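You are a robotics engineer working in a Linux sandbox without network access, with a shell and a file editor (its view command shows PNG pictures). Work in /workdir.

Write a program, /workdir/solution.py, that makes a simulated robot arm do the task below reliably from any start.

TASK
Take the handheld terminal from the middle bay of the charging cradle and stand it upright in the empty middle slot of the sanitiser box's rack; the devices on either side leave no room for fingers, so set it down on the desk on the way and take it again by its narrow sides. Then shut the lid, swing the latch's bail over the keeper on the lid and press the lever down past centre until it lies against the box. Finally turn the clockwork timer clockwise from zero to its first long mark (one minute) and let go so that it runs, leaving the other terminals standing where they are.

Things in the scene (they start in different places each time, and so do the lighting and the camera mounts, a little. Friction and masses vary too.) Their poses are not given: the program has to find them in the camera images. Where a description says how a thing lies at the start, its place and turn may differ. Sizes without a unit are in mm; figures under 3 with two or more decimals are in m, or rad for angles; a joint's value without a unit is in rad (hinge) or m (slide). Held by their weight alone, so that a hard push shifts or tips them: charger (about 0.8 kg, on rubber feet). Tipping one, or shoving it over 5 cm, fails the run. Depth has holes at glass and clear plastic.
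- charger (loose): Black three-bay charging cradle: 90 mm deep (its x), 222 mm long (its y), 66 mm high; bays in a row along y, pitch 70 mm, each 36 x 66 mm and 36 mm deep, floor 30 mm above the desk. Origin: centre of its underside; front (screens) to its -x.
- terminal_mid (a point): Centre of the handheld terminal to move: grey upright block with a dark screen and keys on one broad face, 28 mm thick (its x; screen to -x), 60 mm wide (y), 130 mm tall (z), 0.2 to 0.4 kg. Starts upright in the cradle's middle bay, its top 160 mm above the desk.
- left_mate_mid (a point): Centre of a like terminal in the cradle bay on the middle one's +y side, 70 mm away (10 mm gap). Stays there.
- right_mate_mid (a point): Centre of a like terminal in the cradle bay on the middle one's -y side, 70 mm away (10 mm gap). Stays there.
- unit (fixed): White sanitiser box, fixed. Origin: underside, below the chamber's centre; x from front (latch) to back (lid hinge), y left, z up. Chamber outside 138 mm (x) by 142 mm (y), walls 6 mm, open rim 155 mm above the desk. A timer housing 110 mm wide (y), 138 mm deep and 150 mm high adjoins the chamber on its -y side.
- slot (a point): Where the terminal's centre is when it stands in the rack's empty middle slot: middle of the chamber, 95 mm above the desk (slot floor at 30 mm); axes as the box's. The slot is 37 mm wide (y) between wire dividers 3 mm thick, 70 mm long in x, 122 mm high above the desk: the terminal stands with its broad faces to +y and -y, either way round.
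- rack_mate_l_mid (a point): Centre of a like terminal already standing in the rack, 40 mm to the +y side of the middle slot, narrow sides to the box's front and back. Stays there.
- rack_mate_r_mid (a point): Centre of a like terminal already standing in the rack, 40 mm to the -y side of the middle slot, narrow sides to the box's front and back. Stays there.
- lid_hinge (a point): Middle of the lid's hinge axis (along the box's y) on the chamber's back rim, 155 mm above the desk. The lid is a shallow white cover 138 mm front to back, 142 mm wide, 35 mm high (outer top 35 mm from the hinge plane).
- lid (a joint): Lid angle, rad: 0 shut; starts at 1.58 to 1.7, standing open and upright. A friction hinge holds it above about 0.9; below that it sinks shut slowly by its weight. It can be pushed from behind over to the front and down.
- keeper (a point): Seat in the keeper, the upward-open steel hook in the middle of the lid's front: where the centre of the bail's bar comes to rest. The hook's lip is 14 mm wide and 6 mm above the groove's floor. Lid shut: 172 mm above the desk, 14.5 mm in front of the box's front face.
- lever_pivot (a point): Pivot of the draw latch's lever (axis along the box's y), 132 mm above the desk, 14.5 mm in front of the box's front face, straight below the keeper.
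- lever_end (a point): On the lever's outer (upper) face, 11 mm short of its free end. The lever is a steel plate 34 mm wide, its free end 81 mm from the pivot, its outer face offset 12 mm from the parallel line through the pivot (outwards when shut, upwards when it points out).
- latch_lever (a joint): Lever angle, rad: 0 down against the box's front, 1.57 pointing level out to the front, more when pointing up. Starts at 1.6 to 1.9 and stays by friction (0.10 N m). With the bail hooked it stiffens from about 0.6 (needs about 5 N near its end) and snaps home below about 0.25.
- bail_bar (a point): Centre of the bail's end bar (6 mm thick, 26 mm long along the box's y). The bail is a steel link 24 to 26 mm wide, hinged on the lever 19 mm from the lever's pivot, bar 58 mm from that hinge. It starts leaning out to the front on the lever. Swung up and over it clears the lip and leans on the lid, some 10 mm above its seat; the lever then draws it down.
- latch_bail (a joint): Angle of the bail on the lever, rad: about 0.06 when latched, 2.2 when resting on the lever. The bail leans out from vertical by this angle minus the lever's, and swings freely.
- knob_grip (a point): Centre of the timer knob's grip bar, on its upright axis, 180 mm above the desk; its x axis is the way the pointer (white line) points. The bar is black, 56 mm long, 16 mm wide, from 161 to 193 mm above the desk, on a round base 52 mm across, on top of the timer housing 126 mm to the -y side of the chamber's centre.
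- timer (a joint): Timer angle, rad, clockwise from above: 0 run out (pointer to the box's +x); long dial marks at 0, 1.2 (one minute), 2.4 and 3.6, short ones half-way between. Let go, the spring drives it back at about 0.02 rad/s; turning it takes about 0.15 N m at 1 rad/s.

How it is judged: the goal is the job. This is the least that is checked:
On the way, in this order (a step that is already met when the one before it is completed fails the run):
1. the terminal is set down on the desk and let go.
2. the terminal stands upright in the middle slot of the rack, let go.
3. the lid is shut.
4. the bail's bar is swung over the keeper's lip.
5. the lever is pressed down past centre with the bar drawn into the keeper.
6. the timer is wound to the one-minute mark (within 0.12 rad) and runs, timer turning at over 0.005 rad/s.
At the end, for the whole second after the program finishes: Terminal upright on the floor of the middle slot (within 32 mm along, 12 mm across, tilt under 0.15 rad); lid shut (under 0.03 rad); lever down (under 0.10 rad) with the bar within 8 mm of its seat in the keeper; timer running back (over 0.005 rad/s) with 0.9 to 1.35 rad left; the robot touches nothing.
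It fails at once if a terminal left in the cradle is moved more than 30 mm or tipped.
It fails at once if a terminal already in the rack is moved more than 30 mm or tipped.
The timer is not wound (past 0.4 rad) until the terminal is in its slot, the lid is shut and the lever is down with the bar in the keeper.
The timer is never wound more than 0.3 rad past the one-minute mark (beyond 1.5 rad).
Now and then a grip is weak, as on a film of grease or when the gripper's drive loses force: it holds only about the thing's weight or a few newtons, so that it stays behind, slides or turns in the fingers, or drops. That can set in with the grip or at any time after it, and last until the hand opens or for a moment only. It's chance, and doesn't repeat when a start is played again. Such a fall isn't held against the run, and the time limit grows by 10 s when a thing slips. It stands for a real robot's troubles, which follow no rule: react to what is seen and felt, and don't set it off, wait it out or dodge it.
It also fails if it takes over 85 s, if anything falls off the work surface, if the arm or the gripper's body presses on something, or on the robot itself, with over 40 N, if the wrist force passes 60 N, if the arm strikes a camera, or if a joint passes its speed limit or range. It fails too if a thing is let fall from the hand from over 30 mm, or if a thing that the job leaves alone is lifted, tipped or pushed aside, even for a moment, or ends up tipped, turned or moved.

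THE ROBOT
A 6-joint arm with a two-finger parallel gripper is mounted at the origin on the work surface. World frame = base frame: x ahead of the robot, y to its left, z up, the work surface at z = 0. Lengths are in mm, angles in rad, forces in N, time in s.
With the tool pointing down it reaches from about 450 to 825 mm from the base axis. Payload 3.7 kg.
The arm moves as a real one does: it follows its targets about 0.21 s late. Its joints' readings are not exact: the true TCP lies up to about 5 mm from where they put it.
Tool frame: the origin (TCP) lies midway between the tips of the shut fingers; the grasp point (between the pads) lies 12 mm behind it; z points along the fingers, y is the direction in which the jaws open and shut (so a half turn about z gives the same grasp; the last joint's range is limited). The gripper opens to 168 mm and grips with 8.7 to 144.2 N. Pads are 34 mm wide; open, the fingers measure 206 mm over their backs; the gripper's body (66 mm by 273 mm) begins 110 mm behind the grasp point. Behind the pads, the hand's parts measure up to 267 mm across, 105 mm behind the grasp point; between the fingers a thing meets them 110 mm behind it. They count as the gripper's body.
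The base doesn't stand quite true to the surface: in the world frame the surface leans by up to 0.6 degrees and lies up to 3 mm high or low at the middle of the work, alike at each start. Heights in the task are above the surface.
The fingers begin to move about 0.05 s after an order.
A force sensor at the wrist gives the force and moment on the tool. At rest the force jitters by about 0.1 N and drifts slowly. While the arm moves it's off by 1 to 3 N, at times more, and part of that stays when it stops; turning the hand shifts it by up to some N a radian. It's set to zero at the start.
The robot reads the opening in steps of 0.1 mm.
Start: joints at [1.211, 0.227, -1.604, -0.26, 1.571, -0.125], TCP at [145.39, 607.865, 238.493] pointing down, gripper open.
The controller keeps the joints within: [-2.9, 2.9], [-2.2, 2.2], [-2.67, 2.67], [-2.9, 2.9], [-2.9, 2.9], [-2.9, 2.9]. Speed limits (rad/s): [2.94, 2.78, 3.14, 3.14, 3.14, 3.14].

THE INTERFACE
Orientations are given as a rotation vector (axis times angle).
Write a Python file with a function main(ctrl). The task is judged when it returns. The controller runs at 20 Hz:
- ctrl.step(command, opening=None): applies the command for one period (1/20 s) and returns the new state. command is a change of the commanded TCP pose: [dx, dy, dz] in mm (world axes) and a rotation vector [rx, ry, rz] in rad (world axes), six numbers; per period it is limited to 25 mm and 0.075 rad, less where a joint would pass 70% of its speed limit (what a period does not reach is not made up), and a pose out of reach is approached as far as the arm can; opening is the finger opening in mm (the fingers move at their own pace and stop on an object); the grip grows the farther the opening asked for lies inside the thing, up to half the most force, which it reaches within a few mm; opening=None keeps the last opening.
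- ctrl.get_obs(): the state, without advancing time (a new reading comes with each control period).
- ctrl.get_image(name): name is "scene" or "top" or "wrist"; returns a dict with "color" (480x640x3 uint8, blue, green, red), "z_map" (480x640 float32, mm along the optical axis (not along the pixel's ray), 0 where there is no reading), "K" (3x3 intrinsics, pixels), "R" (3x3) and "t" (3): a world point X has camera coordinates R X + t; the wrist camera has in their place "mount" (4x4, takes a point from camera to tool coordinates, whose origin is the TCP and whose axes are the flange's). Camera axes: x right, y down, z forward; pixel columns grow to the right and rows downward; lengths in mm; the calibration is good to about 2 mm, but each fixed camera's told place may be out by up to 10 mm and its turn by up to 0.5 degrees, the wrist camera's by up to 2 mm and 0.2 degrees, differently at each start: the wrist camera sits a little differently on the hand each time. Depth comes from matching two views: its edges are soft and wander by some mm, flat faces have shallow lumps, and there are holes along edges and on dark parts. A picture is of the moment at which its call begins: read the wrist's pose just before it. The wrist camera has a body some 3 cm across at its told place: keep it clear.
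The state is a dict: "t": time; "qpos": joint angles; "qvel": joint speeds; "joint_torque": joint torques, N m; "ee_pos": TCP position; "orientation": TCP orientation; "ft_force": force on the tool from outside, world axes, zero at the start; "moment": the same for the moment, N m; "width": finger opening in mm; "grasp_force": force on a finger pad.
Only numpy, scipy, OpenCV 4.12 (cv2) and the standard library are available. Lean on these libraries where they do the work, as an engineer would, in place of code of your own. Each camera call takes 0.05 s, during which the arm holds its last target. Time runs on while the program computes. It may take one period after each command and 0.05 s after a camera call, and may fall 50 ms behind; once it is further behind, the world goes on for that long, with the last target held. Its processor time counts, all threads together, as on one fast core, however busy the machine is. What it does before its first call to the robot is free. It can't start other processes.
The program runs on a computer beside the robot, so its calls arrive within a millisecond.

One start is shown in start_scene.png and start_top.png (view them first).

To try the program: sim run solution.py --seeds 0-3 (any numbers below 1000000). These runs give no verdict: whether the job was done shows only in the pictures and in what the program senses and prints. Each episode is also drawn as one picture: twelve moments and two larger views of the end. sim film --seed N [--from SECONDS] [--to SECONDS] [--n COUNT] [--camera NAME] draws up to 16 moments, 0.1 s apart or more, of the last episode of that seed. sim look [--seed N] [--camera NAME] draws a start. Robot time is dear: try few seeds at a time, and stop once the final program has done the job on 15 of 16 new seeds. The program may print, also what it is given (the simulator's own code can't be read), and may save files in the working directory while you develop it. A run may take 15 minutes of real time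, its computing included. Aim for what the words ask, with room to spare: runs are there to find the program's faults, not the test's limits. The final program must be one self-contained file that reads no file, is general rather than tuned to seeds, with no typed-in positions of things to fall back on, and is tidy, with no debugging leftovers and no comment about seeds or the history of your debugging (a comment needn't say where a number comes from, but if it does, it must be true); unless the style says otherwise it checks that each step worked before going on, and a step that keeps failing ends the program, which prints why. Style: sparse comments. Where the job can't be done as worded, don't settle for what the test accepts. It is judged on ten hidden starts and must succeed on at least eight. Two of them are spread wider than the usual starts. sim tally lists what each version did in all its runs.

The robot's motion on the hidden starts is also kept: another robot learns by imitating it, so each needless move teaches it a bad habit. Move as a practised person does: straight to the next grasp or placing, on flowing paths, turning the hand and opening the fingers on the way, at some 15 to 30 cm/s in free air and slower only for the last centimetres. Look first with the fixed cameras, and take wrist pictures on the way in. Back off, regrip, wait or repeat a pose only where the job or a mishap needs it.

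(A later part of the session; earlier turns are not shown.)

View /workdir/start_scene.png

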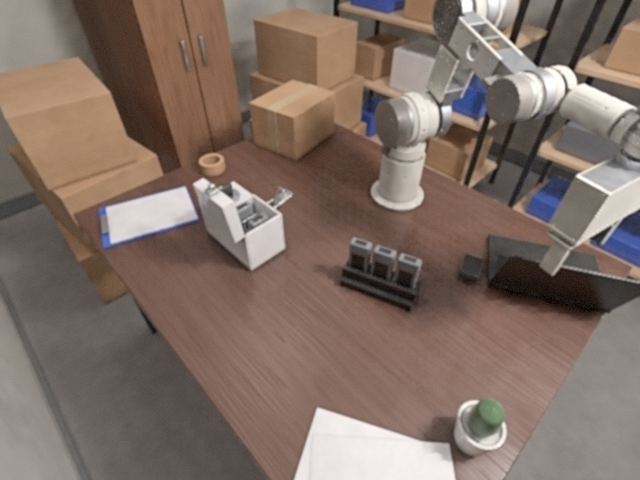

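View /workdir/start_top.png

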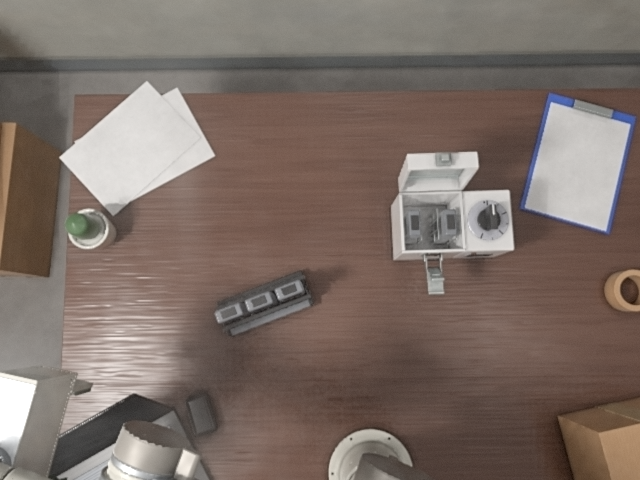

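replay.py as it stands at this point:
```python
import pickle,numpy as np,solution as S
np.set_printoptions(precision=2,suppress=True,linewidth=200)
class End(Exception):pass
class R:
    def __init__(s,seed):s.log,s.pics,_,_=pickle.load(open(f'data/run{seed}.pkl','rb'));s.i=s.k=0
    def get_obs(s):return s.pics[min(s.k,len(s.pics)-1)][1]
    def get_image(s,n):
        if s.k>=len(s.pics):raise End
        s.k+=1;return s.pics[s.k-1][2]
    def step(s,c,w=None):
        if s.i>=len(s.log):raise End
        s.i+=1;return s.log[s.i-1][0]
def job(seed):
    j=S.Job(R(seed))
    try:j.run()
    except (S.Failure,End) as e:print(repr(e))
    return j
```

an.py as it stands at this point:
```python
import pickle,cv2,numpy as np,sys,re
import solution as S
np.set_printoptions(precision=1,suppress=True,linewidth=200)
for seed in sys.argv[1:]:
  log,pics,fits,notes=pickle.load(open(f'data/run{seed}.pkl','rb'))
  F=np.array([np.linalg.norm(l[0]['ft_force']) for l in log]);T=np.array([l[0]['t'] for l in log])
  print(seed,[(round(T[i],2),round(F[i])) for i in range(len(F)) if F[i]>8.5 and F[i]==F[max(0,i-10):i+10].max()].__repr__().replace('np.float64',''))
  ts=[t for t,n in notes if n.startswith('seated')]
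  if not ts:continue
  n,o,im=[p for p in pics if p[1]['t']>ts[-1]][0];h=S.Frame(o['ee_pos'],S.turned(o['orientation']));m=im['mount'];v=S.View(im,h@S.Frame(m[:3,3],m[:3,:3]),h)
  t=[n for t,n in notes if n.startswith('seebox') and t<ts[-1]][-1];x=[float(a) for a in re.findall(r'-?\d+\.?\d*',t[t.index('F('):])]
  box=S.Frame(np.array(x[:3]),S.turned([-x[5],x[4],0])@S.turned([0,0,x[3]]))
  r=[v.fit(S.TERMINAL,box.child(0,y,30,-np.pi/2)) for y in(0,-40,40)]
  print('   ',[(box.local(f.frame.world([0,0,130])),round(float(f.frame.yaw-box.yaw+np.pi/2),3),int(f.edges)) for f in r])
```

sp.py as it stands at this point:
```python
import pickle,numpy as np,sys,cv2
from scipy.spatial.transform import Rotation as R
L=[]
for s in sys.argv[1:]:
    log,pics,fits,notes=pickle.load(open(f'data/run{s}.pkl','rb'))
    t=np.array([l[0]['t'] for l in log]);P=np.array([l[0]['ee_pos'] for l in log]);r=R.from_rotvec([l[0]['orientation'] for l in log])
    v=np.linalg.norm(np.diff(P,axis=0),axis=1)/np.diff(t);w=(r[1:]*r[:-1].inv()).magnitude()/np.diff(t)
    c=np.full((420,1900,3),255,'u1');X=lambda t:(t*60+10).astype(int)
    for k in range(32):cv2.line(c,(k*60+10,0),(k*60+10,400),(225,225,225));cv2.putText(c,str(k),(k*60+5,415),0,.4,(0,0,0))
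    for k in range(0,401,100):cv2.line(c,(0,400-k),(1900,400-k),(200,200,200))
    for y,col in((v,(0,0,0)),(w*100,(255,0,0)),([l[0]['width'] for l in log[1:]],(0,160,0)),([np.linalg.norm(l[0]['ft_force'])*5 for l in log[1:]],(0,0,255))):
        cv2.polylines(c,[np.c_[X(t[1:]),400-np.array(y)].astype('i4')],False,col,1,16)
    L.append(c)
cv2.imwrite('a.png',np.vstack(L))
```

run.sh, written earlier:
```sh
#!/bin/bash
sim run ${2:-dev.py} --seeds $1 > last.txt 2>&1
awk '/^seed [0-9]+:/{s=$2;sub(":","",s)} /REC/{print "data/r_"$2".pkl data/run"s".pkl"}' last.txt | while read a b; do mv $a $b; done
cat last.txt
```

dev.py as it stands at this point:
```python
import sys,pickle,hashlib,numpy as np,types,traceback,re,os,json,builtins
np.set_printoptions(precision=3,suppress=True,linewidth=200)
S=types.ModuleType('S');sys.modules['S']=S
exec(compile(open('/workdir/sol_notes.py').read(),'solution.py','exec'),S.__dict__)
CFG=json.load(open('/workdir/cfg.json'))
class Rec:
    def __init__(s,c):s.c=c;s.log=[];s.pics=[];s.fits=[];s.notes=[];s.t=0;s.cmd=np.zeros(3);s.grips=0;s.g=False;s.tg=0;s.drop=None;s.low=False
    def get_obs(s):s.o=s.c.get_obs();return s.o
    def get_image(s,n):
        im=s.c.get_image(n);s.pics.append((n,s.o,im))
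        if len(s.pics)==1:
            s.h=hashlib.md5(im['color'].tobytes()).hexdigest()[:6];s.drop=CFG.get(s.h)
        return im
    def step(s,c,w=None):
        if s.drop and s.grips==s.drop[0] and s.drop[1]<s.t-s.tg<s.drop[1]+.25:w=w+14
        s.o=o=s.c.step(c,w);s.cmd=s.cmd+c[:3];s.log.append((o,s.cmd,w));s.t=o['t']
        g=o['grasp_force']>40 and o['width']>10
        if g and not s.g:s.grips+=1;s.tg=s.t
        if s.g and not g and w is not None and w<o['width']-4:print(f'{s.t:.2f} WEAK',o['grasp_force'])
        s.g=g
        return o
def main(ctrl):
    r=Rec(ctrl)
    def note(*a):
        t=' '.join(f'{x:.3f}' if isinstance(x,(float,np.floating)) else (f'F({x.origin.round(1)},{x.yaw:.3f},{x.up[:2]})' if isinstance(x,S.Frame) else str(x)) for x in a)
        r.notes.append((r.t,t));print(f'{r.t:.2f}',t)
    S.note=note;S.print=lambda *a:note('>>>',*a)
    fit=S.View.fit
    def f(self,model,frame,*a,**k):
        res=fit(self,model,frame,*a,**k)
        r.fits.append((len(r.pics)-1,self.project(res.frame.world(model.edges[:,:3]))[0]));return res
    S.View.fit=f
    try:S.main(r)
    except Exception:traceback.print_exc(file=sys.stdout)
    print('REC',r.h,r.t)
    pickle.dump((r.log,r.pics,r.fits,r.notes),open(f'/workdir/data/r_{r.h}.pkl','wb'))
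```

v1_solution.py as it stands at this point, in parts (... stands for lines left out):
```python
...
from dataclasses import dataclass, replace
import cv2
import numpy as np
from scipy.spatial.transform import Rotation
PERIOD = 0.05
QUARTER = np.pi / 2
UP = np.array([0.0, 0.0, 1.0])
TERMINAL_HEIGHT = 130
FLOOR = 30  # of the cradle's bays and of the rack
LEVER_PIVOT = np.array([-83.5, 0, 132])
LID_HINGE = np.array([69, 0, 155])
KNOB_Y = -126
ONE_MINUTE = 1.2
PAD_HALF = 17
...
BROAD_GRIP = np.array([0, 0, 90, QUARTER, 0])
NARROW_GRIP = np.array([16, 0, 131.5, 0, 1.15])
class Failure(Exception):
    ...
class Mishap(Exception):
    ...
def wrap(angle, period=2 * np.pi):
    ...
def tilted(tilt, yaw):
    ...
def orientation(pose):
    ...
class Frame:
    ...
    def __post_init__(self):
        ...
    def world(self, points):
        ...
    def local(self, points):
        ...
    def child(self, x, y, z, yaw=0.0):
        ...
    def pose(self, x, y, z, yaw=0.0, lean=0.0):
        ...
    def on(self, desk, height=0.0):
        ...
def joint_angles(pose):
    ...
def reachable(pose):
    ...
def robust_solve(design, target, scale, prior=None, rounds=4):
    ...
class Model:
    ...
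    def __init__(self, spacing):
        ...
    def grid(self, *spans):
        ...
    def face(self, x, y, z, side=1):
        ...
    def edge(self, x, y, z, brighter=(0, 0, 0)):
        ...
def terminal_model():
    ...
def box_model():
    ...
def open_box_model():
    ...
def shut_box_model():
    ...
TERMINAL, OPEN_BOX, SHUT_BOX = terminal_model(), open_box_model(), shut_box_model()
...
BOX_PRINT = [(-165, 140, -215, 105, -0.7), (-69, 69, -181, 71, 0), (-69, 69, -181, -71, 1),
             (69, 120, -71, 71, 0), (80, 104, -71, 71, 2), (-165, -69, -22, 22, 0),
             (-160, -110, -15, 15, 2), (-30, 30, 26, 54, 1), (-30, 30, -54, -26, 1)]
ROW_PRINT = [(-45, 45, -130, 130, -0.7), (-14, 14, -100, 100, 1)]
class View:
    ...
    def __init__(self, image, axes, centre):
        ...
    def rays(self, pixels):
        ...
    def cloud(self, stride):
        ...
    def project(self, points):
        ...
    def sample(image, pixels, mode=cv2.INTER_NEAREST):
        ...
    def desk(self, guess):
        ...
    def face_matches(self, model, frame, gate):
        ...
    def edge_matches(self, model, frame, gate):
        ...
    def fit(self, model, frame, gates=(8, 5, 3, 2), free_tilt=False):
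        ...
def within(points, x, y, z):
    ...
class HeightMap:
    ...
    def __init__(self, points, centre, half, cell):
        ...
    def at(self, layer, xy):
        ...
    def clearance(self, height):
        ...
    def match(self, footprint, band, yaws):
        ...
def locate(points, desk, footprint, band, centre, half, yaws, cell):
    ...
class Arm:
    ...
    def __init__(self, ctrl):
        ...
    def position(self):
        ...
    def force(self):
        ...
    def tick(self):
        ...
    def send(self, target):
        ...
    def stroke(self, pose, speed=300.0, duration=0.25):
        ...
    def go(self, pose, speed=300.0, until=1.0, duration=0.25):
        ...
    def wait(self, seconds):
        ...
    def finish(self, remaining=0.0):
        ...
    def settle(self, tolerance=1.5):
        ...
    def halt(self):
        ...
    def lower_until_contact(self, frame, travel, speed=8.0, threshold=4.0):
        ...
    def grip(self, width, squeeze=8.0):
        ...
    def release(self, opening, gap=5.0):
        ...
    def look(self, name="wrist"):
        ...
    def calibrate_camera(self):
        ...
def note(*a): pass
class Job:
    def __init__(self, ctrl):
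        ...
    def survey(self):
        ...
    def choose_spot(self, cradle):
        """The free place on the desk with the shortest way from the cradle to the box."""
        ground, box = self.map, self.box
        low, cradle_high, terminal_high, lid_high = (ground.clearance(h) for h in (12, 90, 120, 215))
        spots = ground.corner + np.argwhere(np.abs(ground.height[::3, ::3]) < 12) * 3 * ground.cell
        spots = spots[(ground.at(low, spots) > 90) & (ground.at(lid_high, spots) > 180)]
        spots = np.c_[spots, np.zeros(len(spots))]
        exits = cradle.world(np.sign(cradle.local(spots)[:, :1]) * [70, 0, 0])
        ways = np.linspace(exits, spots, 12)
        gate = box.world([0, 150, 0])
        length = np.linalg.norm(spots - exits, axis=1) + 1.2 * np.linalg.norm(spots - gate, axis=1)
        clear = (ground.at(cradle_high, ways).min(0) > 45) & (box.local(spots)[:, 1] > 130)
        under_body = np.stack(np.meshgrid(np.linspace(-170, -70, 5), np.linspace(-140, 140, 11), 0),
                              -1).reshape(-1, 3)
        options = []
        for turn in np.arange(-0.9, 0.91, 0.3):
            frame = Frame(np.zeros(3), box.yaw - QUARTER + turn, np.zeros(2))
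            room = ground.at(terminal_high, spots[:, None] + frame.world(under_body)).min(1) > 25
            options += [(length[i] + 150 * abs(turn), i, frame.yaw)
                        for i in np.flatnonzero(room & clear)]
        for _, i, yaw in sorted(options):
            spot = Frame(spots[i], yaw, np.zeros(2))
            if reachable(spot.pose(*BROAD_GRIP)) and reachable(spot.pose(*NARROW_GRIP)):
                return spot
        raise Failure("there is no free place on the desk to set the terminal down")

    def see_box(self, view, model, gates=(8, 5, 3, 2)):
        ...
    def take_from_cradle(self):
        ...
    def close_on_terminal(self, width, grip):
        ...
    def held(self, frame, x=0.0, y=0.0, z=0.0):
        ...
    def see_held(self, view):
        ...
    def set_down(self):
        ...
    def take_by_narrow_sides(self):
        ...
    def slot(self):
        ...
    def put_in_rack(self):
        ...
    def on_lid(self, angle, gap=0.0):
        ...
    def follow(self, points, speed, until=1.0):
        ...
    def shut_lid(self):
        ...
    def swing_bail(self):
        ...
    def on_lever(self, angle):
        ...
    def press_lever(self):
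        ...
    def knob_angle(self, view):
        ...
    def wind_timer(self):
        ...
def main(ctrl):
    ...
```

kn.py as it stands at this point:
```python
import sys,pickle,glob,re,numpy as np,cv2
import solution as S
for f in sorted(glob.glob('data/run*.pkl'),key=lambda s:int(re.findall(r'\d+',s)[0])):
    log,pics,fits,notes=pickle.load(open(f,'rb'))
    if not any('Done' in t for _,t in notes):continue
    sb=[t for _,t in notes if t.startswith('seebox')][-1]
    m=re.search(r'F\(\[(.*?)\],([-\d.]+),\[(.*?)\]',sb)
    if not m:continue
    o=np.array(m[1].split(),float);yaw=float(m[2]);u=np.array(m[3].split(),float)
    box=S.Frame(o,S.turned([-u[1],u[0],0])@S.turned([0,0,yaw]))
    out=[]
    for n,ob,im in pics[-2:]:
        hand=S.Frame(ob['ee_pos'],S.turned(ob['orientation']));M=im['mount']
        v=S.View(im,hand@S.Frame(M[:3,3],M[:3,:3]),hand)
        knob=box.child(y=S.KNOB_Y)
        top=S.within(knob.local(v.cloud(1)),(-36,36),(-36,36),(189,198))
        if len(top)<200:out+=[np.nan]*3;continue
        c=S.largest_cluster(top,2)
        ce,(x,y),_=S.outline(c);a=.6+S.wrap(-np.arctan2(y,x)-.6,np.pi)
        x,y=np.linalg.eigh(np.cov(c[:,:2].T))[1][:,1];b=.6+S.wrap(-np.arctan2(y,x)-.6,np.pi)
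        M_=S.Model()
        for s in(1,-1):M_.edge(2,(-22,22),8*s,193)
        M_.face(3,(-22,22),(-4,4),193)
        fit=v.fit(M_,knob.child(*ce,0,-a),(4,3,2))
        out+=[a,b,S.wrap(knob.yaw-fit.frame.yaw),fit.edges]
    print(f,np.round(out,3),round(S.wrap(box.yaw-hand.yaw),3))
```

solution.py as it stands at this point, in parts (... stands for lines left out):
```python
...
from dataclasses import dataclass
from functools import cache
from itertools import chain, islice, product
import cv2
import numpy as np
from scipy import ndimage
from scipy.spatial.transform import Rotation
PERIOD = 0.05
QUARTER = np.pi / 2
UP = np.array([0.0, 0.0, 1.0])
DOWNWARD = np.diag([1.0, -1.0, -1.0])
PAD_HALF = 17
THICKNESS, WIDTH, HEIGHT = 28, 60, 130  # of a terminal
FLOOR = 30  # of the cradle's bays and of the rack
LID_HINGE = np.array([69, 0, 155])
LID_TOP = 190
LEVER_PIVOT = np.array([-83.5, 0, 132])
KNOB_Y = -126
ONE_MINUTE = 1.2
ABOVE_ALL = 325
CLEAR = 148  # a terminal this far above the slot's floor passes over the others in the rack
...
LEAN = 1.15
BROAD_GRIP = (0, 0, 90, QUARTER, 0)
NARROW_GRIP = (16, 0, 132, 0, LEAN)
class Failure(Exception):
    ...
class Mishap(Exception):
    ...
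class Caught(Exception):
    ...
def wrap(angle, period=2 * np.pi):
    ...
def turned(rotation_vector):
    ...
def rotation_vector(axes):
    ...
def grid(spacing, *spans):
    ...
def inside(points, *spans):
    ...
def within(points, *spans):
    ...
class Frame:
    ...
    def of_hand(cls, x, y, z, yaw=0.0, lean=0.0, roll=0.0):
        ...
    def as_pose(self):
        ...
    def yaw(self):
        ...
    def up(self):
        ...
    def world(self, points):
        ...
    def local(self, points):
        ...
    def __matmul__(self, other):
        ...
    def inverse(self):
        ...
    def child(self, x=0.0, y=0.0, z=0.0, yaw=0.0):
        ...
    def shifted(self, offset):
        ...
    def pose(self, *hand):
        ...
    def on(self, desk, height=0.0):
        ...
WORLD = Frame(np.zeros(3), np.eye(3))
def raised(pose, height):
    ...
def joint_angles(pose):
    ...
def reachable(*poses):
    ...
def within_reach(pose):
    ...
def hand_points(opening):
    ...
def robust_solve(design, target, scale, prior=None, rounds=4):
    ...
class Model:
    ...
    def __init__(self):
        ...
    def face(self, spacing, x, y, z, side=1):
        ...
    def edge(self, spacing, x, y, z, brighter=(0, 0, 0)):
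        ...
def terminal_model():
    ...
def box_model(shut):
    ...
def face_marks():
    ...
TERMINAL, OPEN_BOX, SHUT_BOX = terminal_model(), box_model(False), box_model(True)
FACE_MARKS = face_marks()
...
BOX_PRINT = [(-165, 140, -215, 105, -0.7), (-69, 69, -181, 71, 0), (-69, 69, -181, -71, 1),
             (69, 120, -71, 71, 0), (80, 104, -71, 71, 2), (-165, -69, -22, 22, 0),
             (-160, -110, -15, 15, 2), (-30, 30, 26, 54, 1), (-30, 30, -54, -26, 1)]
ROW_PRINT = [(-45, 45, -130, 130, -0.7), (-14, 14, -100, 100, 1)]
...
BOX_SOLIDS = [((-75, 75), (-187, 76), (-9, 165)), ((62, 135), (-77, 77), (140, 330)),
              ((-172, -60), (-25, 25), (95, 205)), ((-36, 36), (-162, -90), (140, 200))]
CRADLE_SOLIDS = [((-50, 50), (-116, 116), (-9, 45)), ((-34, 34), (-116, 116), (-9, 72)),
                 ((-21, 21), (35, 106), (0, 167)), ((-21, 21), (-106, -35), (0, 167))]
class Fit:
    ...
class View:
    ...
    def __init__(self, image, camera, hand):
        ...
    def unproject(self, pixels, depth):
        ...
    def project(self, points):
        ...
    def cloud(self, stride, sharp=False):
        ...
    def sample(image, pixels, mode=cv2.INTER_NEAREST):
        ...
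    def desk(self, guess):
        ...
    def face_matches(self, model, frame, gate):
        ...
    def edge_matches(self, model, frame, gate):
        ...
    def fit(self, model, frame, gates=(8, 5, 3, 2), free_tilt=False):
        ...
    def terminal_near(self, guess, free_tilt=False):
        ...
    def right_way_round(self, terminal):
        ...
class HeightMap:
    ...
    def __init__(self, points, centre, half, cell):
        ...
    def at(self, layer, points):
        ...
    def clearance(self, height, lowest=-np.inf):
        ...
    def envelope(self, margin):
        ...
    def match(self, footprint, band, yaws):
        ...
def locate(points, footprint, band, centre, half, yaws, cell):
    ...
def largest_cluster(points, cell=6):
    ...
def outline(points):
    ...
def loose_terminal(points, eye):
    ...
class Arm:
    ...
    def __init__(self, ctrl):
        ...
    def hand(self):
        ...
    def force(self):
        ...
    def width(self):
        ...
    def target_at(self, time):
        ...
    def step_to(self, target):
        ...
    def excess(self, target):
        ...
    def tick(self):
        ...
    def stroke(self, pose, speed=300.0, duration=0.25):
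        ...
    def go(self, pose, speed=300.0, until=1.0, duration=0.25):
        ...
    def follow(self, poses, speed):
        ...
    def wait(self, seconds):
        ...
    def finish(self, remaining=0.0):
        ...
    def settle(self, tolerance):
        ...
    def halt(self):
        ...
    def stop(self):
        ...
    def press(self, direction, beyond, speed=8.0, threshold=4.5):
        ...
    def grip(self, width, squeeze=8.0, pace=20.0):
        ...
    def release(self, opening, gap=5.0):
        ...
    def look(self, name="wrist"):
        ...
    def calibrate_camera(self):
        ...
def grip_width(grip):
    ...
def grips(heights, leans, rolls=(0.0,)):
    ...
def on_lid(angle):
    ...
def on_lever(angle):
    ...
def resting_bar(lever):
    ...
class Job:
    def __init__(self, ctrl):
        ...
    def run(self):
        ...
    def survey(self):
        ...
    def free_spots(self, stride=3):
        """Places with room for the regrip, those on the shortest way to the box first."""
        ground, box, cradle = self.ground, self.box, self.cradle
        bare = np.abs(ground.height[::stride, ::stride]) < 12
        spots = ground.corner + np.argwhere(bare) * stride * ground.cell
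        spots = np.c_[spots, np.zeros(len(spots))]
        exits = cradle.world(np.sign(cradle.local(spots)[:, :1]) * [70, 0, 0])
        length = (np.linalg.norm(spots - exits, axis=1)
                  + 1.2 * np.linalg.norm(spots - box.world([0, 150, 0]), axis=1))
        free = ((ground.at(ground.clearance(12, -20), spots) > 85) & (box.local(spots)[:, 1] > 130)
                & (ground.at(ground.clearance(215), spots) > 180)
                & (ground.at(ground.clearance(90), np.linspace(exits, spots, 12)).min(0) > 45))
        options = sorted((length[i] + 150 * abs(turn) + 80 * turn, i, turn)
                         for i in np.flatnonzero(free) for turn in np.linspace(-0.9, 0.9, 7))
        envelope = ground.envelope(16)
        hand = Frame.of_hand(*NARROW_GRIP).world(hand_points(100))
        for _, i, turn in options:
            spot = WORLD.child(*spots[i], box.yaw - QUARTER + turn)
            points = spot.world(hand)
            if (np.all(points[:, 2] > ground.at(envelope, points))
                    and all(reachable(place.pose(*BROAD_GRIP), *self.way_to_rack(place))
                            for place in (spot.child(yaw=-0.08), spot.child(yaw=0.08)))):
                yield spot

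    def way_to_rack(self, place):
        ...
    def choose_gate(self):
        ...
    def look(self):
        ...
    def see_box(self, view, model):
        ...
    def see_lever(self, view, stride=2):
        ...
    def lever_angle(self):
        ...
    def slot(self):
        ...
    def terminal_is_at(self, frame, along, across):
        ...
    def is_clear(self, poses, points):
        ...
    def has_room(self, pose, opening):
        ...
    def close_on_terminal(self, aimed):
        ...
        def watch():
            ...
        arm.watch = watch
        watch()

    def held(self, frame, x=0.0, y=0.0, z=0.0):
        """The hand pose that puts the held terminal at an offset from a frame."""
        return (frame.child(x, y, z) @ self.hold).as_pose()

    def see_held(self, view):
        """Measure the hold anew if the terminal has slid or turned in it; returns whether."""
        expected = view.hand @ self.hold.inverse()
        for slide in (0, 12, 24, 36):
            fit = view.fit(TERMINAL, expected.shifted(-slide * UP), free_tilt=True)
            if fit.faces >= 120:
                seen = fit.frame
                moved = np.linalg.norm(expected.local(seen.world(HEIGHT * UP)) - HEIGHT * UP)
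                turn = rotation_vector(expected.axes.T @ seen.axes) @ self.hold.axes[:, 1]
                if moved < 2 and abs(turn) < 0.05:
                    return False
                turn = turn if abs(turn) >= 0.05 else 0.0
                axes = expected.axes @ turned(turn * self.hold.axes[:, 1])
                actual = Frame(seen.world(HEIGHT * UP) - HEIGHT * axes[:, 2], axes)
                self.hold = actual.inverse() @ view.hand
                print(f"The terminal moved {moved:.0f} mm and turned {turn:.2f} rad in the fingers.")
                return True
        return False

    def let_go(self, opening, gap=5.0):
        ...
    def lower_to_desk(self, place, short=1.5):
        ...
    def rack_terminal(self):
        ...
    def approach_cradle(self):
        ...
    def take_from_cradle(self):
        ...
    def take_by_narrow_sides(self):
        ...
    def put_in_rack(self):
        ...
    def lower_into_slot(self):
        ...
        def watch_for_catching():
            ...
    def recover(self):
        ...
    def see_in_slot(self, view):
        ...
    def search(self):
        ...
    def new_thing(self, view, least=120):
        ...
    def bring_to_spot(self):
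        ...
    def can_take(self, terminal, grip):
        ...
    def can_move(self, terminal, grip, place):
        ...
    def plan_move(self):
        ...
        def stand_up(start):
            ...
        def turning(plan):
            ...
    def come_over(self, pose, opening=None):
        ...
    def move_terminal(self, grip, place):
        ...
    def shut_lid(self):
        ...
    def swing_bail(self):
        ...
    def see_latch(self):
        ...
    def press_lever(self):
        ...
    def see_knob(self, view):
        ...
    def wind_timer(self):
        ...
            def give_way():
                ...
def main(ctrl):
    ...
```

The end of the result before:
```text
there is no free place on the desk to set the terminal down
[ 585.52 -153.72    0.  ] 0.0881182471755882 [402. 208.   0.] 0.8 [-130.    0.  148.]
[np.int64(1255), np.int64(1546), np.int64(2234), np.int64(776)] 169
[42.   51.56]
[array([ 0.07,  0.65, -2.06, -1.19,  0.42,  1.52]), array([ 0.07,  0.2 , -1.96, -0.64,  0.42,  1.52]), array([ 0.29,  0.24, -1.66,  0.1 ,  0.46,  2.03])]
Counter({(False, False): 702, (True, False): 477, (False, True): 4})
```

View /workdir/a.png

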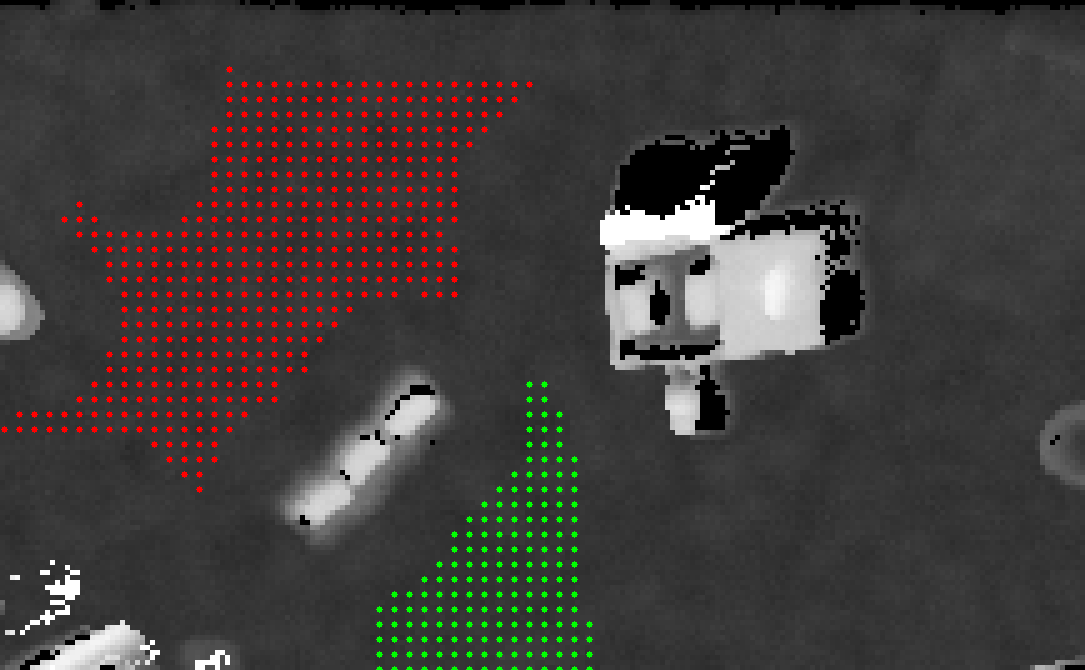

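```bash
cd /workdir && python3 - <<'E'
for f in ('solution.py','sol_notes.py'):
    s=open(f).read()
    a='''        free = ((ground.at(ground.clearance(12, -20), spots) > 85) & (box.local(spots)[:, 1] > 130)
                & (ground.at(ground.clearance(215), spots) > 180)
                & (ground.at(ground.clearance(90), np.linspace(exits, spots, 12)).min(0) > 45))
'''
    b='''        ways = np.linspace(exits, spots, 12)
        from_row = np.linalg.norm(np.maximum(np.abs(cradle.local(ways)[..., :2]) - [14, 100], 0), axis=2)
        room = np.minimum(from_row - 35, 45)  # soft depth makes the row look wider than it is
        passable = np.all((from_row > 48) & (ground.at(ground.clearance(90), ways) > room), 0)
        free = (passable & (ground.at(ground.clearance(12, -20), spots) > 85)
                & (ground.at(ground.clearance(215), spots) > 180) & (box.local(spots)[:, 1] > 130))
'''
    b=b.replace('''        from_row = np.linalg.norm(np.maximum(np.abs(cradle.local(ways)[..., :2]) - [14, 100], 0), axis=2)
''','''        outside = np.maximum(np.abs(cradle.local(ways)[..., :2]) - [14, 100], 0)
        from_row = np.linalg.norm(outside, axis=2)
''')
    assert a in s;open(f,'w').write(s.replace(a,b))
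E
cat > snap.py <<'E'
import pickle,hashlib
def main(ctrl):
    o=ctrl.get_obs();p=[(n,o,ctrl.get_image(n)) for n in('top','wrist')]
    h=hashlib.md5(p[0][2]['color'].tobytes()).hexdigest()[:6]
    pickle.dump(([],p,[],[]),open(f'/workdir/data/r_{h}.pkl','wb'));print('REC',h)
E
./run.sh 200-211 snap.py | grep -c REC; ./run.sh 212-223 snap.py | grep -c REC
cat > d9.py <<'E'
from replay import *
import glob,re,time,itertools
for n in sorted(int(re.findall(r'\d+',f)[0]) for f in glob.glob('data/run*.pkl')):
    j=S.Job(R(n));t=time.process_time()
    try:j.survey()
    except Exception as e:print(n,repr(e));continue
    t=time.process_time()-t;s,b,c=j.spot,j.box,j.cradle
    k=len(list(itertools.islice(j.free_spots(),200)))
    print(n,'box',b.origin[:2].round(),round(b.yaw,2),'cr',c.origin[:2],round(c.yaw,2),'spot',s.origin[:2],round(s.yaw-b.yaw+S.QUARTER,2),'detour',round(np.linalg.norm(s.origin-c.origin)+np.linalg.norm(s.origin-b.origin)-np.linalg.norm(c.origin-b.origin)),'n',k,'t',round(t,2),np.round(j.lever_angles,2))
E
python3 d9.py
```

```text
12
12
0 box [ 591. -162.] -0.19 cr [596. 324.] 0.35 spot [564.  52.] 0.0 detour 4 n 73 t 1.41 [1.77]
1 box [573. -82.] 0.18 cr [552. 324.] 0.7 spot [798. 142.] 0.3 detour 216 n 34 t 3.9 [1.86]
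2 box [ 581. -160.] -0.16 cr [612. 342.] 0.05 spot [564.  52.] 0.0 detour 4 n 82 t 1.35 [1.63]
3 box [ 569. -173.] 0.04 cr [578. 208.] 0.15 spot [438. 232.] 0.0 detour 186 n 79 t 1.38 [1.77]
4 box [ 599. -137.] -0.21 cr [536. 228.] 0.5 spot [744. 196.] 0.6 detour 203 n 100 t 2.33 [1.7]
5 box [ 590. -110.] -0.08 cr [458. 208.] -0.1 spot [654. 124.] 0.3 detour 111 n 169 t 1.57 [1.62]
6 box [ 580. -155.] -0.04 cr [638. 282.] 0.25 spot [510.  16.] 0.0 detour 39 n 75 t 1.3 [1.74]
7 box [ 589. -101.] -0.11 cr [422. 362.] 0.5 spot [528.  70.] 0.0 detour 0 n 158 t 0.99 [1.77]
8 box [ 574. -100.] 0.11 cr [498. 176.] 0.1 spot [708. 178.] 0.3 detour 232 n 153 t 1.43 [1.69]
9 box [ 603. -156.] 0.11 cr [608. 252.] 0.15 spot [510.  -2.] -0.3 detour 44 n 35 t 1.21 [1.59]
10 box [ 597. -164.] -0.14 cr [536. 206.] 0.25 spot [744.  70.] 0.3 detour 150 n 119 t 1.48 [1.74]
11 box [ 563. -141.] -0.22 cr [566. 312.] -0.14 spot [708.  88.] 0.6 detour 83 n 42 t 1.58 [1.79]
12 box [573. -90.] -0.13 cr [426. 188.] 0.3 spot [600. 142.] 0.3 detour 99 n 200 t 1.24 [1.65]
13 box [609. -97.] -0.09 cr [506. 346.] -0.24 spot [510.  70.] -0.0 detour 15 n 70 t 1.27 [1.71]
14 box [ 594. -146.] 0.15 cr [582. 404.] 0.45 spot [546.  88.] -0.0 detour 7 n 114 t 1.02 [1.67]
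15 box [ 590. -105.] -0.17 cr [458. 228.] 0.1 spot [654. 124.] 0.3 detour 101 n 170 t 1.21 [1.8]
16 box [ 575. -154.] -0.06 cr [582. 162.] 0.8 spot [690. 250.] 0.6 detour 243 n 172 t 2.05 [1.82]
17 box [ 584. -165.] -0.05 cr [412. 332.] 0.75 spot [546.  34.] -0.0 detour 3 n 200 t 1.2 [1.79]
18 box [ 580. -112.] -0.16 cr [638. 258.] 0.45 spot [528.  88.] 0.6 detour 35 n 48 t 1.21 [1.7]
19 box [591. -89.] -0.17 cr [578. 322.] 0.55 spot [456. 268.] 0.9 detour 104 n 11 t 2.76 [1.83]
107 box [ 586. -154.] 0.09 cr [402. 208.] 0.8 spot [600. 124.] 0.0 detour 88 n 200 t 1.05 [1.71]
200 box [ 580. -131.] -0.12 cr [568. 346.] 0.6 spot [546.  70.] 0.0 detour 4 n 35 t 1.2 [1.66]
201 box [ 603. -131.] 0.0 cr [542. 292.] 0.35 spot [492.  34.] -0.3 detour 34 n 56 t 1.3 [1.68]
202 box [ 582. -151.] 0.08 cr [442. 392.] 0.9 spot [528.  52.] 0.0 detour 0 n 164 t 1.34 [1.7]
203 box [ 590. -142.] -0.09 cr [508. 378.] 0.35 spot [564.  70.] 0.0 detour 0 n 123 t 1.27 [1.69]
204 box [ 593. -116.] -0.11 cr [462. 378.] 0.6 spot [564.  88.] -0.0 detour 2 n 132 t 1.18 [1.82]
205 box [ 596. -165.] -0.12 cr [602. 314.] 0.3 spot [564.  52.] -0.0 detour 5 n 56 t 1.32 [1.64]
206 box [ 593. -151.] -0.05 cr [442. 258.] 0.45 spot [654. 160.] 0.3 detour 115 n 194 t 1.4 [1.76]
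207 box [ 566. -145.] 0.03 cr [582. 378.] 0.7 spot [546.  88.] -0.0 detour 3 n 46 t 1.18 [1.69]
208 box [ 596. -123.] 0.01 cr [458. 342.] 0.5 spot [546.  70.] -0.0 detour 0 n 120 t 1.1 [1.74]
209 box [ 577. -145.] -0.2 cr [514. 256.] 0.6 spot [708. 232.] 0.6 detour 189 n 111 t 2.03 [1.81]
210 box [ 592. -140.] 0.06 cr [424. 188.] 0.25 spot [600. 106.] -0.0 detour 72 n 200 t 1.17 [1.66]
211 box [ 573. -158.] 0.05 cr [468. 356.] 0.95 spot [528.  52.] 0.0 detour 0 n 129 t 1.26 [1.82]
212 box [ 587. -164.] 0.11 cr [502. 190.] 0.3 spot [708. 142.] 0.3 detour 176 n 184 t 1.78 [1.85]
213 box [ 581. -112.] -0.03 cr [518. 342.] 0.4 spot [510.  70.] 0.0 detour 9 n 64 t 1.29 [1.72]
214 box [ 561. -158.] 0.18 cr [418. 418.] 0.0 spot [528.  88.] 0.0 detour 3 n 200 t 1.33 [1.87]
215 box [ 595. -185.] 0.14 cr [448. 188.] 0.6 spot [654.  88.] -0.0 detour 107 n 200 t 1.18 [1.76]
216 box [ 598. -113.] 0.04 cr [608. 286.] 0.1 spot [492.  34.] -0.3 detour 60 n 34 t 1.18 [1.8]
217 box [ 596. -105.] 0.09 cr [542. 272.] 0.65 spot [798. 178.] 0.3 detour 240 n 67 t 3.17 [1.77]
218 box [ 596. -135.] 0.06 cr [588. 202.] 0.15 spot [438. 214.] 0.0 detour 197 n 65 t 1.25 [1.73]
219 box [ 583. -154.] 0.21 cr [582. 392.] 0.15 spot [528.  70.] 0.0 detour 11 n 91 t 1.12 [1.65]
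220 box [ 597. -168.] 0.18 cr [508. 220.] 0.3 spot [708. 106.] 0.0 detour 127 n 155 t 1.21 [1.74]
221 box [ 571. -161.] 0.07 cr [502. 208.] -0.1 spot [726.  88.] 0.3 detour 172 n 133 t 1.35 [1.81]
222 box [ 580. -122.] 0.15 cr [432. 272.] 0.75 spot [636. 250.] 0.3 detour 161 n 185 t 1.37 [1.72]
223 box [ 601. -138.] -0.07 cr [634. 172.] 0.55 spot [456. 214.] 0.3 detour 252 n 134 t 1.77 [1.78]
```

```bash
cd /workdir && nproc; cat > d10.py <<'E'
from replay import *
import time,itertools,multiprocessing as mp,cv2
cv2.setNumThreads(1)
J=[]
for n in (107,19,1,217,216,9):
    j=S.Job(R(n));j.free_spots=lambda:iter([1]);j.survey();del j.free_spots;J.append((j,j.ground.height.copy(),j.box,j.cradle))
def one(k):
    rng=np.random.default_rng(k);j,H0,b0,c0=J[k%len(J)];g=j.ground
    idx=np.indices(H0.shape).reshape(2,-1).T;P=np.c_[g.corner+idx*g.cell,np.zeros(len(idx))]
    zb=((-185,240),(-260,95),(-1,1));zc=((-75,75),(-145,145),(-1,1))
    while 1:
        box=S.WORLD.child(rng.uniform(550,620),rng.uniform(-195,-65),0,rng.uniform(-.3,.3));cr=S.WORLD.child(rng.uniform(380,670),rng.uniform(140,440),0,rng.uniform(-.4,1.05))
        if 440<np.hypot(*cr.origin[:2])<760 and np.linalg.norm(cr.origin-box.origin)>290:break
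    h=H0.copy().ravel();h[S.inside(b0.local(P),*zb)|S.inside(c0.local(P),*zc)]=0
    for f,f0,z in((box,b0,zb),(cr,c0,zc)):
        m=S.inside(f.local(P),*z);v=g.at(H0,f0.world(f.local(P[m])));h[m]=np.where(h[m]>12,np.maximum(h[m],v),v)
    g.height=h.reshape(H0.shape);j.box,j.cradle=box,cr;j.gate=j.choose_gate()
    t=time.process_time();it=j.free_spots();s=next(it,None);t=time.process_time()-t
    n=len(list(itertools.islice(it,9)))+bool(s)
    return n,t,box.origin[:2],round(box.yaw,2),cr.origin[:2],round(cr.yaw,2),s and s.origin[:2]
with mp.Pool() as p:r=p.map(one,range(240))
for x in r:
    if x[0]<8:print(x)
print(np.percentile([x[1] for x in r],[50,90,100]),sum(x[0]==0 for x in r),np.percentile([np.hypot(*x[6]) for x in r if x[0]],[0,10,50,90,100]))
E
OMP_NUM_THREADS=1 python3 d10.py
```

```text
4
(6, 0.023177929999999236, array([ 588.31, -112.48]), np.float64(0.22), array([589.14, 323.01]), np.float64(0.98), array([510.,  88.]))
[0.06 0.61 1.68] 0 [475.22 504.26 553.05 739.8  813.77]
```

```bash
cd /workdir && ./run.sh 107,217 | grep -v ' term \|seebox\|lever '; python3 an.py 107 217; python3 sp.py 217 2>&1 | tail -5
```

```text
seed 107: ran (29.09 s, 0.09 s of it while the program computed)
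  peaks (forces smoothed over 0.04 s; joint_speed as a share of its limit): {'wrist_N': 10.77, 'joint_speed': 0.57}
  printed:
    0.00 survey F([ 585.5 -153.7    0. ],0.088,[0. 0.]) F([402. 208.   0.],0.800,[0. 0.]) F([600. 124.   0.],-1.483,[0. 0.])
    3.89 hold [ 0.443 -0.357  1.075] 27.740 72.052
    8.19 down [-0.217  0.674  0.262]
    11.44 hold [-0.262  0.325  1.206] 59.130 72.079
    15.39 seated [0.712 0.46  0.021]
    19.24 lid 189.958
    20.84 bar 0 1074
    22.39 home 5.730
    23.19 latched 0 1
    23.94 knob 1776 [0.229 0.162] -0.006
    27.74 knob 1450 [-0.348 -0.676] 1.173
    27.74 >>> Done.
    REC 9cd281 27.7417
seed 217: ran (29.3 s, 0.45 s of it while the program computed)
  peaks (forces smoothed over 0.04 s; joint_speed as a share of its limit): {'wrist_N': 18.13, 'joint_speed': 0.54}
  printed:
    0.00 survey F([ 596. -105.    0.],0.092,[0. 0.]) F([542. 272.   0.],0.650,[0. 0.]) F([798. 178.   0.],-1.179,[0. 0.])
    4.45 hold [0.459 0.003 1.018] 27.740 71.982
    8.25 down [-0.092  0.721  0.914]
    11.40 hold [-0.004 -0.023  0.365] 59.276 72.095
    15.65 seated [0.08  0.598 1.846]
    19.45 lid 190.102
    21.00 bar 0 1005
    22.60 home 4.915
    23.40 latched 0 0
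    24.15 knob 1766 [-0.824  1.407] 0.010
    27.95 knob 1461 [-2.042  1.237] 1.207
    27.95 >>> Done.
    REC 73df65 27.95
seed 107 drawn, picture: /workdir/pics/film_79_107.png
seed 217 drawn, picture: /workdir/pics/film_79_217.png
2 run
107 [((25.84), 12)]
    [(array([ -0.3,  -2.5, 160.2]), -0.007, 38), (array([  2.5, -41.4, 160.2]), -0.011, 38), (array([ -0.7,  38.2, 160.5]), 0.002, 21)]
217 [((26.1), 18), ((27.2), 11)]
    [(array([ -0.6,  -1.5, 160.5]), 0.005, 38), (array([  0.7, -42. , 160.3]), 0.005, 38), (array([  5.6,  38. , 160.3]), -0.0, 21)]
```

```bash
cd /workdir && md5sum solution.py; sim run solution.py --seeds 300-303
```

```text
d3809da2975ba831dd9ec6639ce7b8c5  solution.py
seed 300: ran (27.92 s, 0.07 s of it while the program computed)
  peaks (forces smoothed over 0.04 s; joint_speed as a share of its limit): {'wrist_N': 18.12, 'joint_speed': 0.57}
  printed:
    The terminal moved 2 mm and turned 0.00 rad in the fingers.
    Done.
seed 301: ran (27.98 s, 0.08 s of it while the program computed)
  peaks (forces smoothed over 0.04 s; joint_speed as a share of its limit): {'wrist_N': 10.43, 'joint_speed': 0.57}
  printed:
    The terminal moved 3 mm and turned 0.00 rad in the fingers.
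    The terminal moved 2 mm and turned 0.00 rad in the fingers.
    The terminal moved 6 mm and turned 0.00 rad in the fingers.
    Done.
seed 302: ran (28.77 s, 0.12 s of it while the program computed)
  peaks (forces smoothed over 0.04 s; joint_speed as a share of its limit): {'wrist_N': 16.57, 'joint_speed': 0.57}
  printed:
    Done.
seed 303: ran (29.25 s)
  peaks (forces smoothed over 0.04 s; joint_speed as a share of its limit): {'wrist_N': 16.34, 'joint_speed': 0.57}
  printed:
    Done.
seed 300 drawn, picture: /workdir/pics/film_83_300.png
seed 301 drawn, picture: /workdir/pics/film_83_301.png
seed 302 drawn, picture: /workdir/pics/film_83_302.png
seed 303 drawn, picture: /workdir/pics/film_83_303.png
4 run
```

```bash
cd /workdir && python3 - <<'E'
s=open('sol_notes.py').read()
a="            if fit.faces >= 120:\n"
s=s.replace(a,"            note('held', slide, expected.local(fit.frame.world([0, 0, 130])) - [0, 0, 130], rotation_vector(expected.axes.T @ fit.frame.axes), fit.faces, fit.edges)\n"+a)
open('sol_notes.py','w').write(s)
E
./run.sh 301 | grep -v 'seebox\|lever '; python3 an.py 301
```

```text
seed 301: ran (27.92 s, 0.07 s of it while the program computed)
  peaks (forces smoothed over 0.04 s; joint_speed as a share of its limit): {'wrist_N': 10.76, 'joint_speed': 0.57}
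  printed:
    0.00 survey F([ 580.  -178.6    0. ],0.182,[0. 0.]) F([488. 378.   0.],0.050,[0. 0.]) F([546.  52.   0.],-1.389,[0. 0.])
    2.08 term [  2.138  -1.543 130.222] [-0. -0. -0.] 174 37
    3.52 hold [0.298 0.296 0.963] 27.740 72.002
    4.03 held 0 [-3.932  0.571 -0.028] [ 0.003 -0.018 -0.234] 163 16
    4.03 >>> The terminal moved 4 mm and turned 0.00 rad in the fingers.
    5.92 held 0 [ 3.608 -0.288  0.029] [-0.004 -0.012  0.006] 176 38
    5.92 >>> The terminal moved 4 mm and turned 0.00 rad in the fingers.
    6.28 held 0 [0.01  0.065 0.03 ] [ 0.005 -0.033  0.015] 185 37
    7.22 down [0.019 0.527 0.142]
    9.82 term [ -0.878   0.721 130.074] [0.    0.    0.003] 253 35
    10.47 hold [-0.112 -0.014  0.538] 59.276 72.100
    11.28 held 0 [0.505 0.356 0.297] [-0.004  0.024 -0.007] 239 38
    11.82 held 0 [0.183 0.36  0.199] [-0.008  0.01  -0.002] 240 38
    12.53 held 0 [0.397 0.317 0.233] [ 0.003  0.014 -0.   ] 236 38
    13.12 held 0 [0.653 0.305 0.137] [-0.006  0.026 -0.005] 247 38
    14.28 seated [0.508 0.25  0.31 ]
    14.78 term [ -0.177   0.283 130.542] [ 0.006 -0.014 -0.002] 212 38
    18.12 lid 189.952
    19.68 bar 0 1043
    21.23 home 5.618
    22.02 latched 0 0
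    22.77 knob 1914 [0.059 0.68 ] 0.006
    26.57 knob 1583 [-0.514  0.243] 1.201
    26.57 >>> Done.
    REC 0578ce 26.575
seed 301 drawn, picture: /workdir/pics/film_84_301.png
1 run
301 [((16.73), 9), ((24.18), 10), ((24.68), 12), ((25.82), 9)]
    [(array([  0.7,  -0.7, 160.2]), 0.002, 38), (array([  3.2, -40.9, 160.3]), 0.001, 38), (array([  0.4,  37.7, 160.3]), -0.007, 23)]
```

```bash
cd /workdir && python3 - <<'E'
for f in ('solution.py','sol_notes.py'):
    s=open(f).read()
    i=s.index("                seen = fit.frame\n                moved =");k=s.index("                self.hold = actual.inverse() @ view.hand")
    s=s[:i]+'''                shift = expected.local(fit.frame.world(top)) - top
                if fit.edges < 30:
                    shift *= UP  # without edges only the top's height is known
                shift -= jaw * (jaw @ shift)
                moved = np.linalg.norm(shift)
                turn = rotation_vector(expected.axes.T @ fit.frame.axes) @ jaw
                turn = turn if abs(turn) >= 0.05 else 0.0
                if moved < 2 and not turn:
                    return False
                axes = expected.axes @ turned(turn * jaw)
                actual = Frame(expected.world(top + shift) - axes @ top, axes)
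'''+s[k:]
    a="        expected = view.hand @ self.hold.inverse()\n"
    s=s.replace(a,a+"        top, jaw = HEIGHT * UP, self.hold.axes[:, 1]\n")
    open(f,'w').write(s)
E
grep -n -A27 'def see_held' solution.py
cat > d11.py <<'E'
import sys,sol_notes as N
sys.modules['solution']=N
from replay import *
for n in (301,107,217,19,16,11,17):
    print('--',n)
    N.note=lambda *a:print(*a) if a[0]=='held' else None
    try:job(n)
    except Exception as e:print(repr(e))
E
python3 d11.py
```

```text
881:    def see_held(self, view):
882-        """Measure the hold anew if the terminal has slid or turned in it; returns whether."""
883-        expected = view.hand @ self.hold.inverse()
884-        top, jaw = HEIGHT * UP, self.hold.axes[:, 1]
885-        for slide in (0, 12, 24, 36):
886-            fit = view.fit(TERMINAL, expected.shifted(-slide * UP), free_tilt=True)
887-            if fit.faces >= 120:
888-                shift = expected.local(fit.frame.world(top)) - top
889-                if fit.edges < 30:
890-                    shift *= UP  # without edges only the top's height is known
891-                shift -= jaw * (jaw @ shift)
892-                moved = np.linalg.norm(shift)
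893-                turn = rotation_vector(expected.axes.T @ fit.frame.axes) @ jaw
894-                turn = turn if abs(turn) >= 0.05 else 0.0
895-                if moved < 2 and not turn:
896-                    return False
897-                axes = expected.axes @ turned(turn * jaw)
898-                actual = Frame(expected.world(top + shift) - axes @ top, axes)
899-                self.hold = actual.inverse() @ view.hand
900-                print(f"The terminal moved {moved:.0f} mm and turned {turn:.2f} rad in the fingers.")
901-                return True
902-        return False
903-
904-    def let_go(self, opening, gap=5.0):
905-        self.terminal = self.arm.hand @ self.hold.inverse()
906-        self.hold = None
907-        self.arm.release(opening, gap)
908-
-- 301
held 0 [-3.93  0.57 -0.03] [ 0.   -0.02 -0.23] 163 16
held 0 [-0.32  0.27 -0.04] [-0.   -0.01  0.01] 181 38
held 0 [-0.32  0.34  0.01] [ 0.01 -0.04  0.02] 184 38
held 0 [0.54 0.35 0.34] [-0.    0.03 -0.01] 240 37
held 0 [0.17 0.36 0.24] [-0.01  0.01 -0.  ] 240 38
held 0 [0.32 0.32 0.26] [-0.    0.01 -0.  ] 237 38
held 0 [0.64 0.3  0.17] [-0.01  0.03 -0.01] 248 38
-- 107
held 0 [-0.27 -0.73  0.06] [ 0.   -0.02  0.  ] 187 38
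held 0 [-0.27 -0.7   0.01] [-0.   -0.01  0.  ] 185 38
held 0 [-0.25 -0.7  -0.05] [ 0.   -0.01 -0.  ] 184 38
held 0 [0.32 0.36 0.22] [-0.01  0.01 -0.01] 248 38
held 0 [0.32 0.33 0.15] [-0.01  0.01  0.  ] 239 38
held 0 [0.39 0.34 0.2 ] [-0.01  0.01 -0.  ] 249 38
held 0 [0.38 0.34 0.15] [-0.02  0.01 -0.01] 245 38
-- 217
held 0 [-0.04  1.19  0.97] [-0.   -0.01 -0.01] 185 38
held 0 [-0.31  1.53  0.91] [ 0.01 -0.01 -0.02] 183 36
held 0 [-0.46  1.31  0.86] [-0.   -0.   -0.01] 183 34
held 0 [0.04 0.17 0.17] [ 0.01  0.01 -0.  ] 233 38
held 0 [0.22 0.14 0.24] [ 0.01  0.01 -0.  ] 225 38
held 0 [0.3  0.09 0.09] [ 0.01  0.02 -0.01] 236 38
held 0 [0.36 0.13 0.15] [ 0.    0.02 -0.01] 234 38
-- 19
held 0 [0.01 0.5  0.15] [-0.   -0.02  0.02] 185 38
held 0 [-0.36  0.39  0.08] [-0.   -0.02  0.01] 184 30
held 0 [-0.25  0.43  0.12] [ 0.   -0.03  0.01] 187 38
held 0 [0.3  0.15 0.07] [0.01 0.01 0.  ] 241 36
held 0 [ 0.3   0.06 -0.19] [ 0.01  0.02 -0.  ] 244 29
held 0 [ 0.34 -0.06 -0.17] [0.01 0.01 0.  ] 240 30
held 0 [ 0.35 -0.07 -0.  ] [0.01 0.02 0.  ] 241 32
-- 16
held 0 [-0.03 -0.43 -0.54] [-0.    0.   -0.01] 184 38
held 0 [-0.71 -0.54 -0.73] [ 0.01 -0.02 -0.01] 186 25
held 0 [-0.21 -0.42 -0.68] [ 0.   -0.01 -0.01] 186 38
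held 0 [-0.02 -0.06  0.17] [-0.  0.  0.] 238 38
held 0 [ 0.52 -0.01  0.35] [0.   0.02 0.01] 251 24
held 0 [ 0.72 -0.    0.16] [-0.01  0.03  0.  ] 246 29
held 0 [ 0.43 -0.02  0.29] [0.01 0.02 0.01] 241 28
-- 11
held 0 [ 0.56  0.66 -0.03] [-0.01  0.01 -0.  ] 183 38
held 0 [ 0.44  0.71 -0.04] [-0.  0.  0.] 180 38
held 0 [ 0.45  0.64 -0.16] [-0.01  0.    0.01] 186 38
held 0 [ 0.38 -0.22 -0.1 ] [0.   0.02 0.01] 216 37
held 0 [ 0.11 -0.18  0.21] [0.01 0.02 0.02] 229 38
held 0 [ 0.12 -0.16  0.15] [-0.    0.01  0.02] 238 38
held 0 [ 0.18 -0.19  0.05] [0.01 0.02 0.01] 243 38
-- 17
held 0 [-0.33 -0.55  0.02] [-0.   -0.02 -0.  ] 184 38
held 0 [-0.27 -0.17  0.  ] [-0.   -0.   -0.01] 182 38
held 0 [-0.18 -0.24 -0.13] [-0.   -0.01 -0.  ] 186 38
Trying again: the grip is weak.
held 0 [0.11 0.29 0.12] [-0.01  0.01 -0.01] 237 38
held 0 [0.14 0.29 0.05] [-0.01  0.    0.  ] 237 38
held 0 [-0.16  0.26 -0.93] [-0.    0.01 -0.  ] 243 38
held 0 [-0.69  0.25 -2.6 ] [ 0. -0. -0.] 222 38
The terminal moved 3 mm and turned 0.00 rad in the fingers.
```

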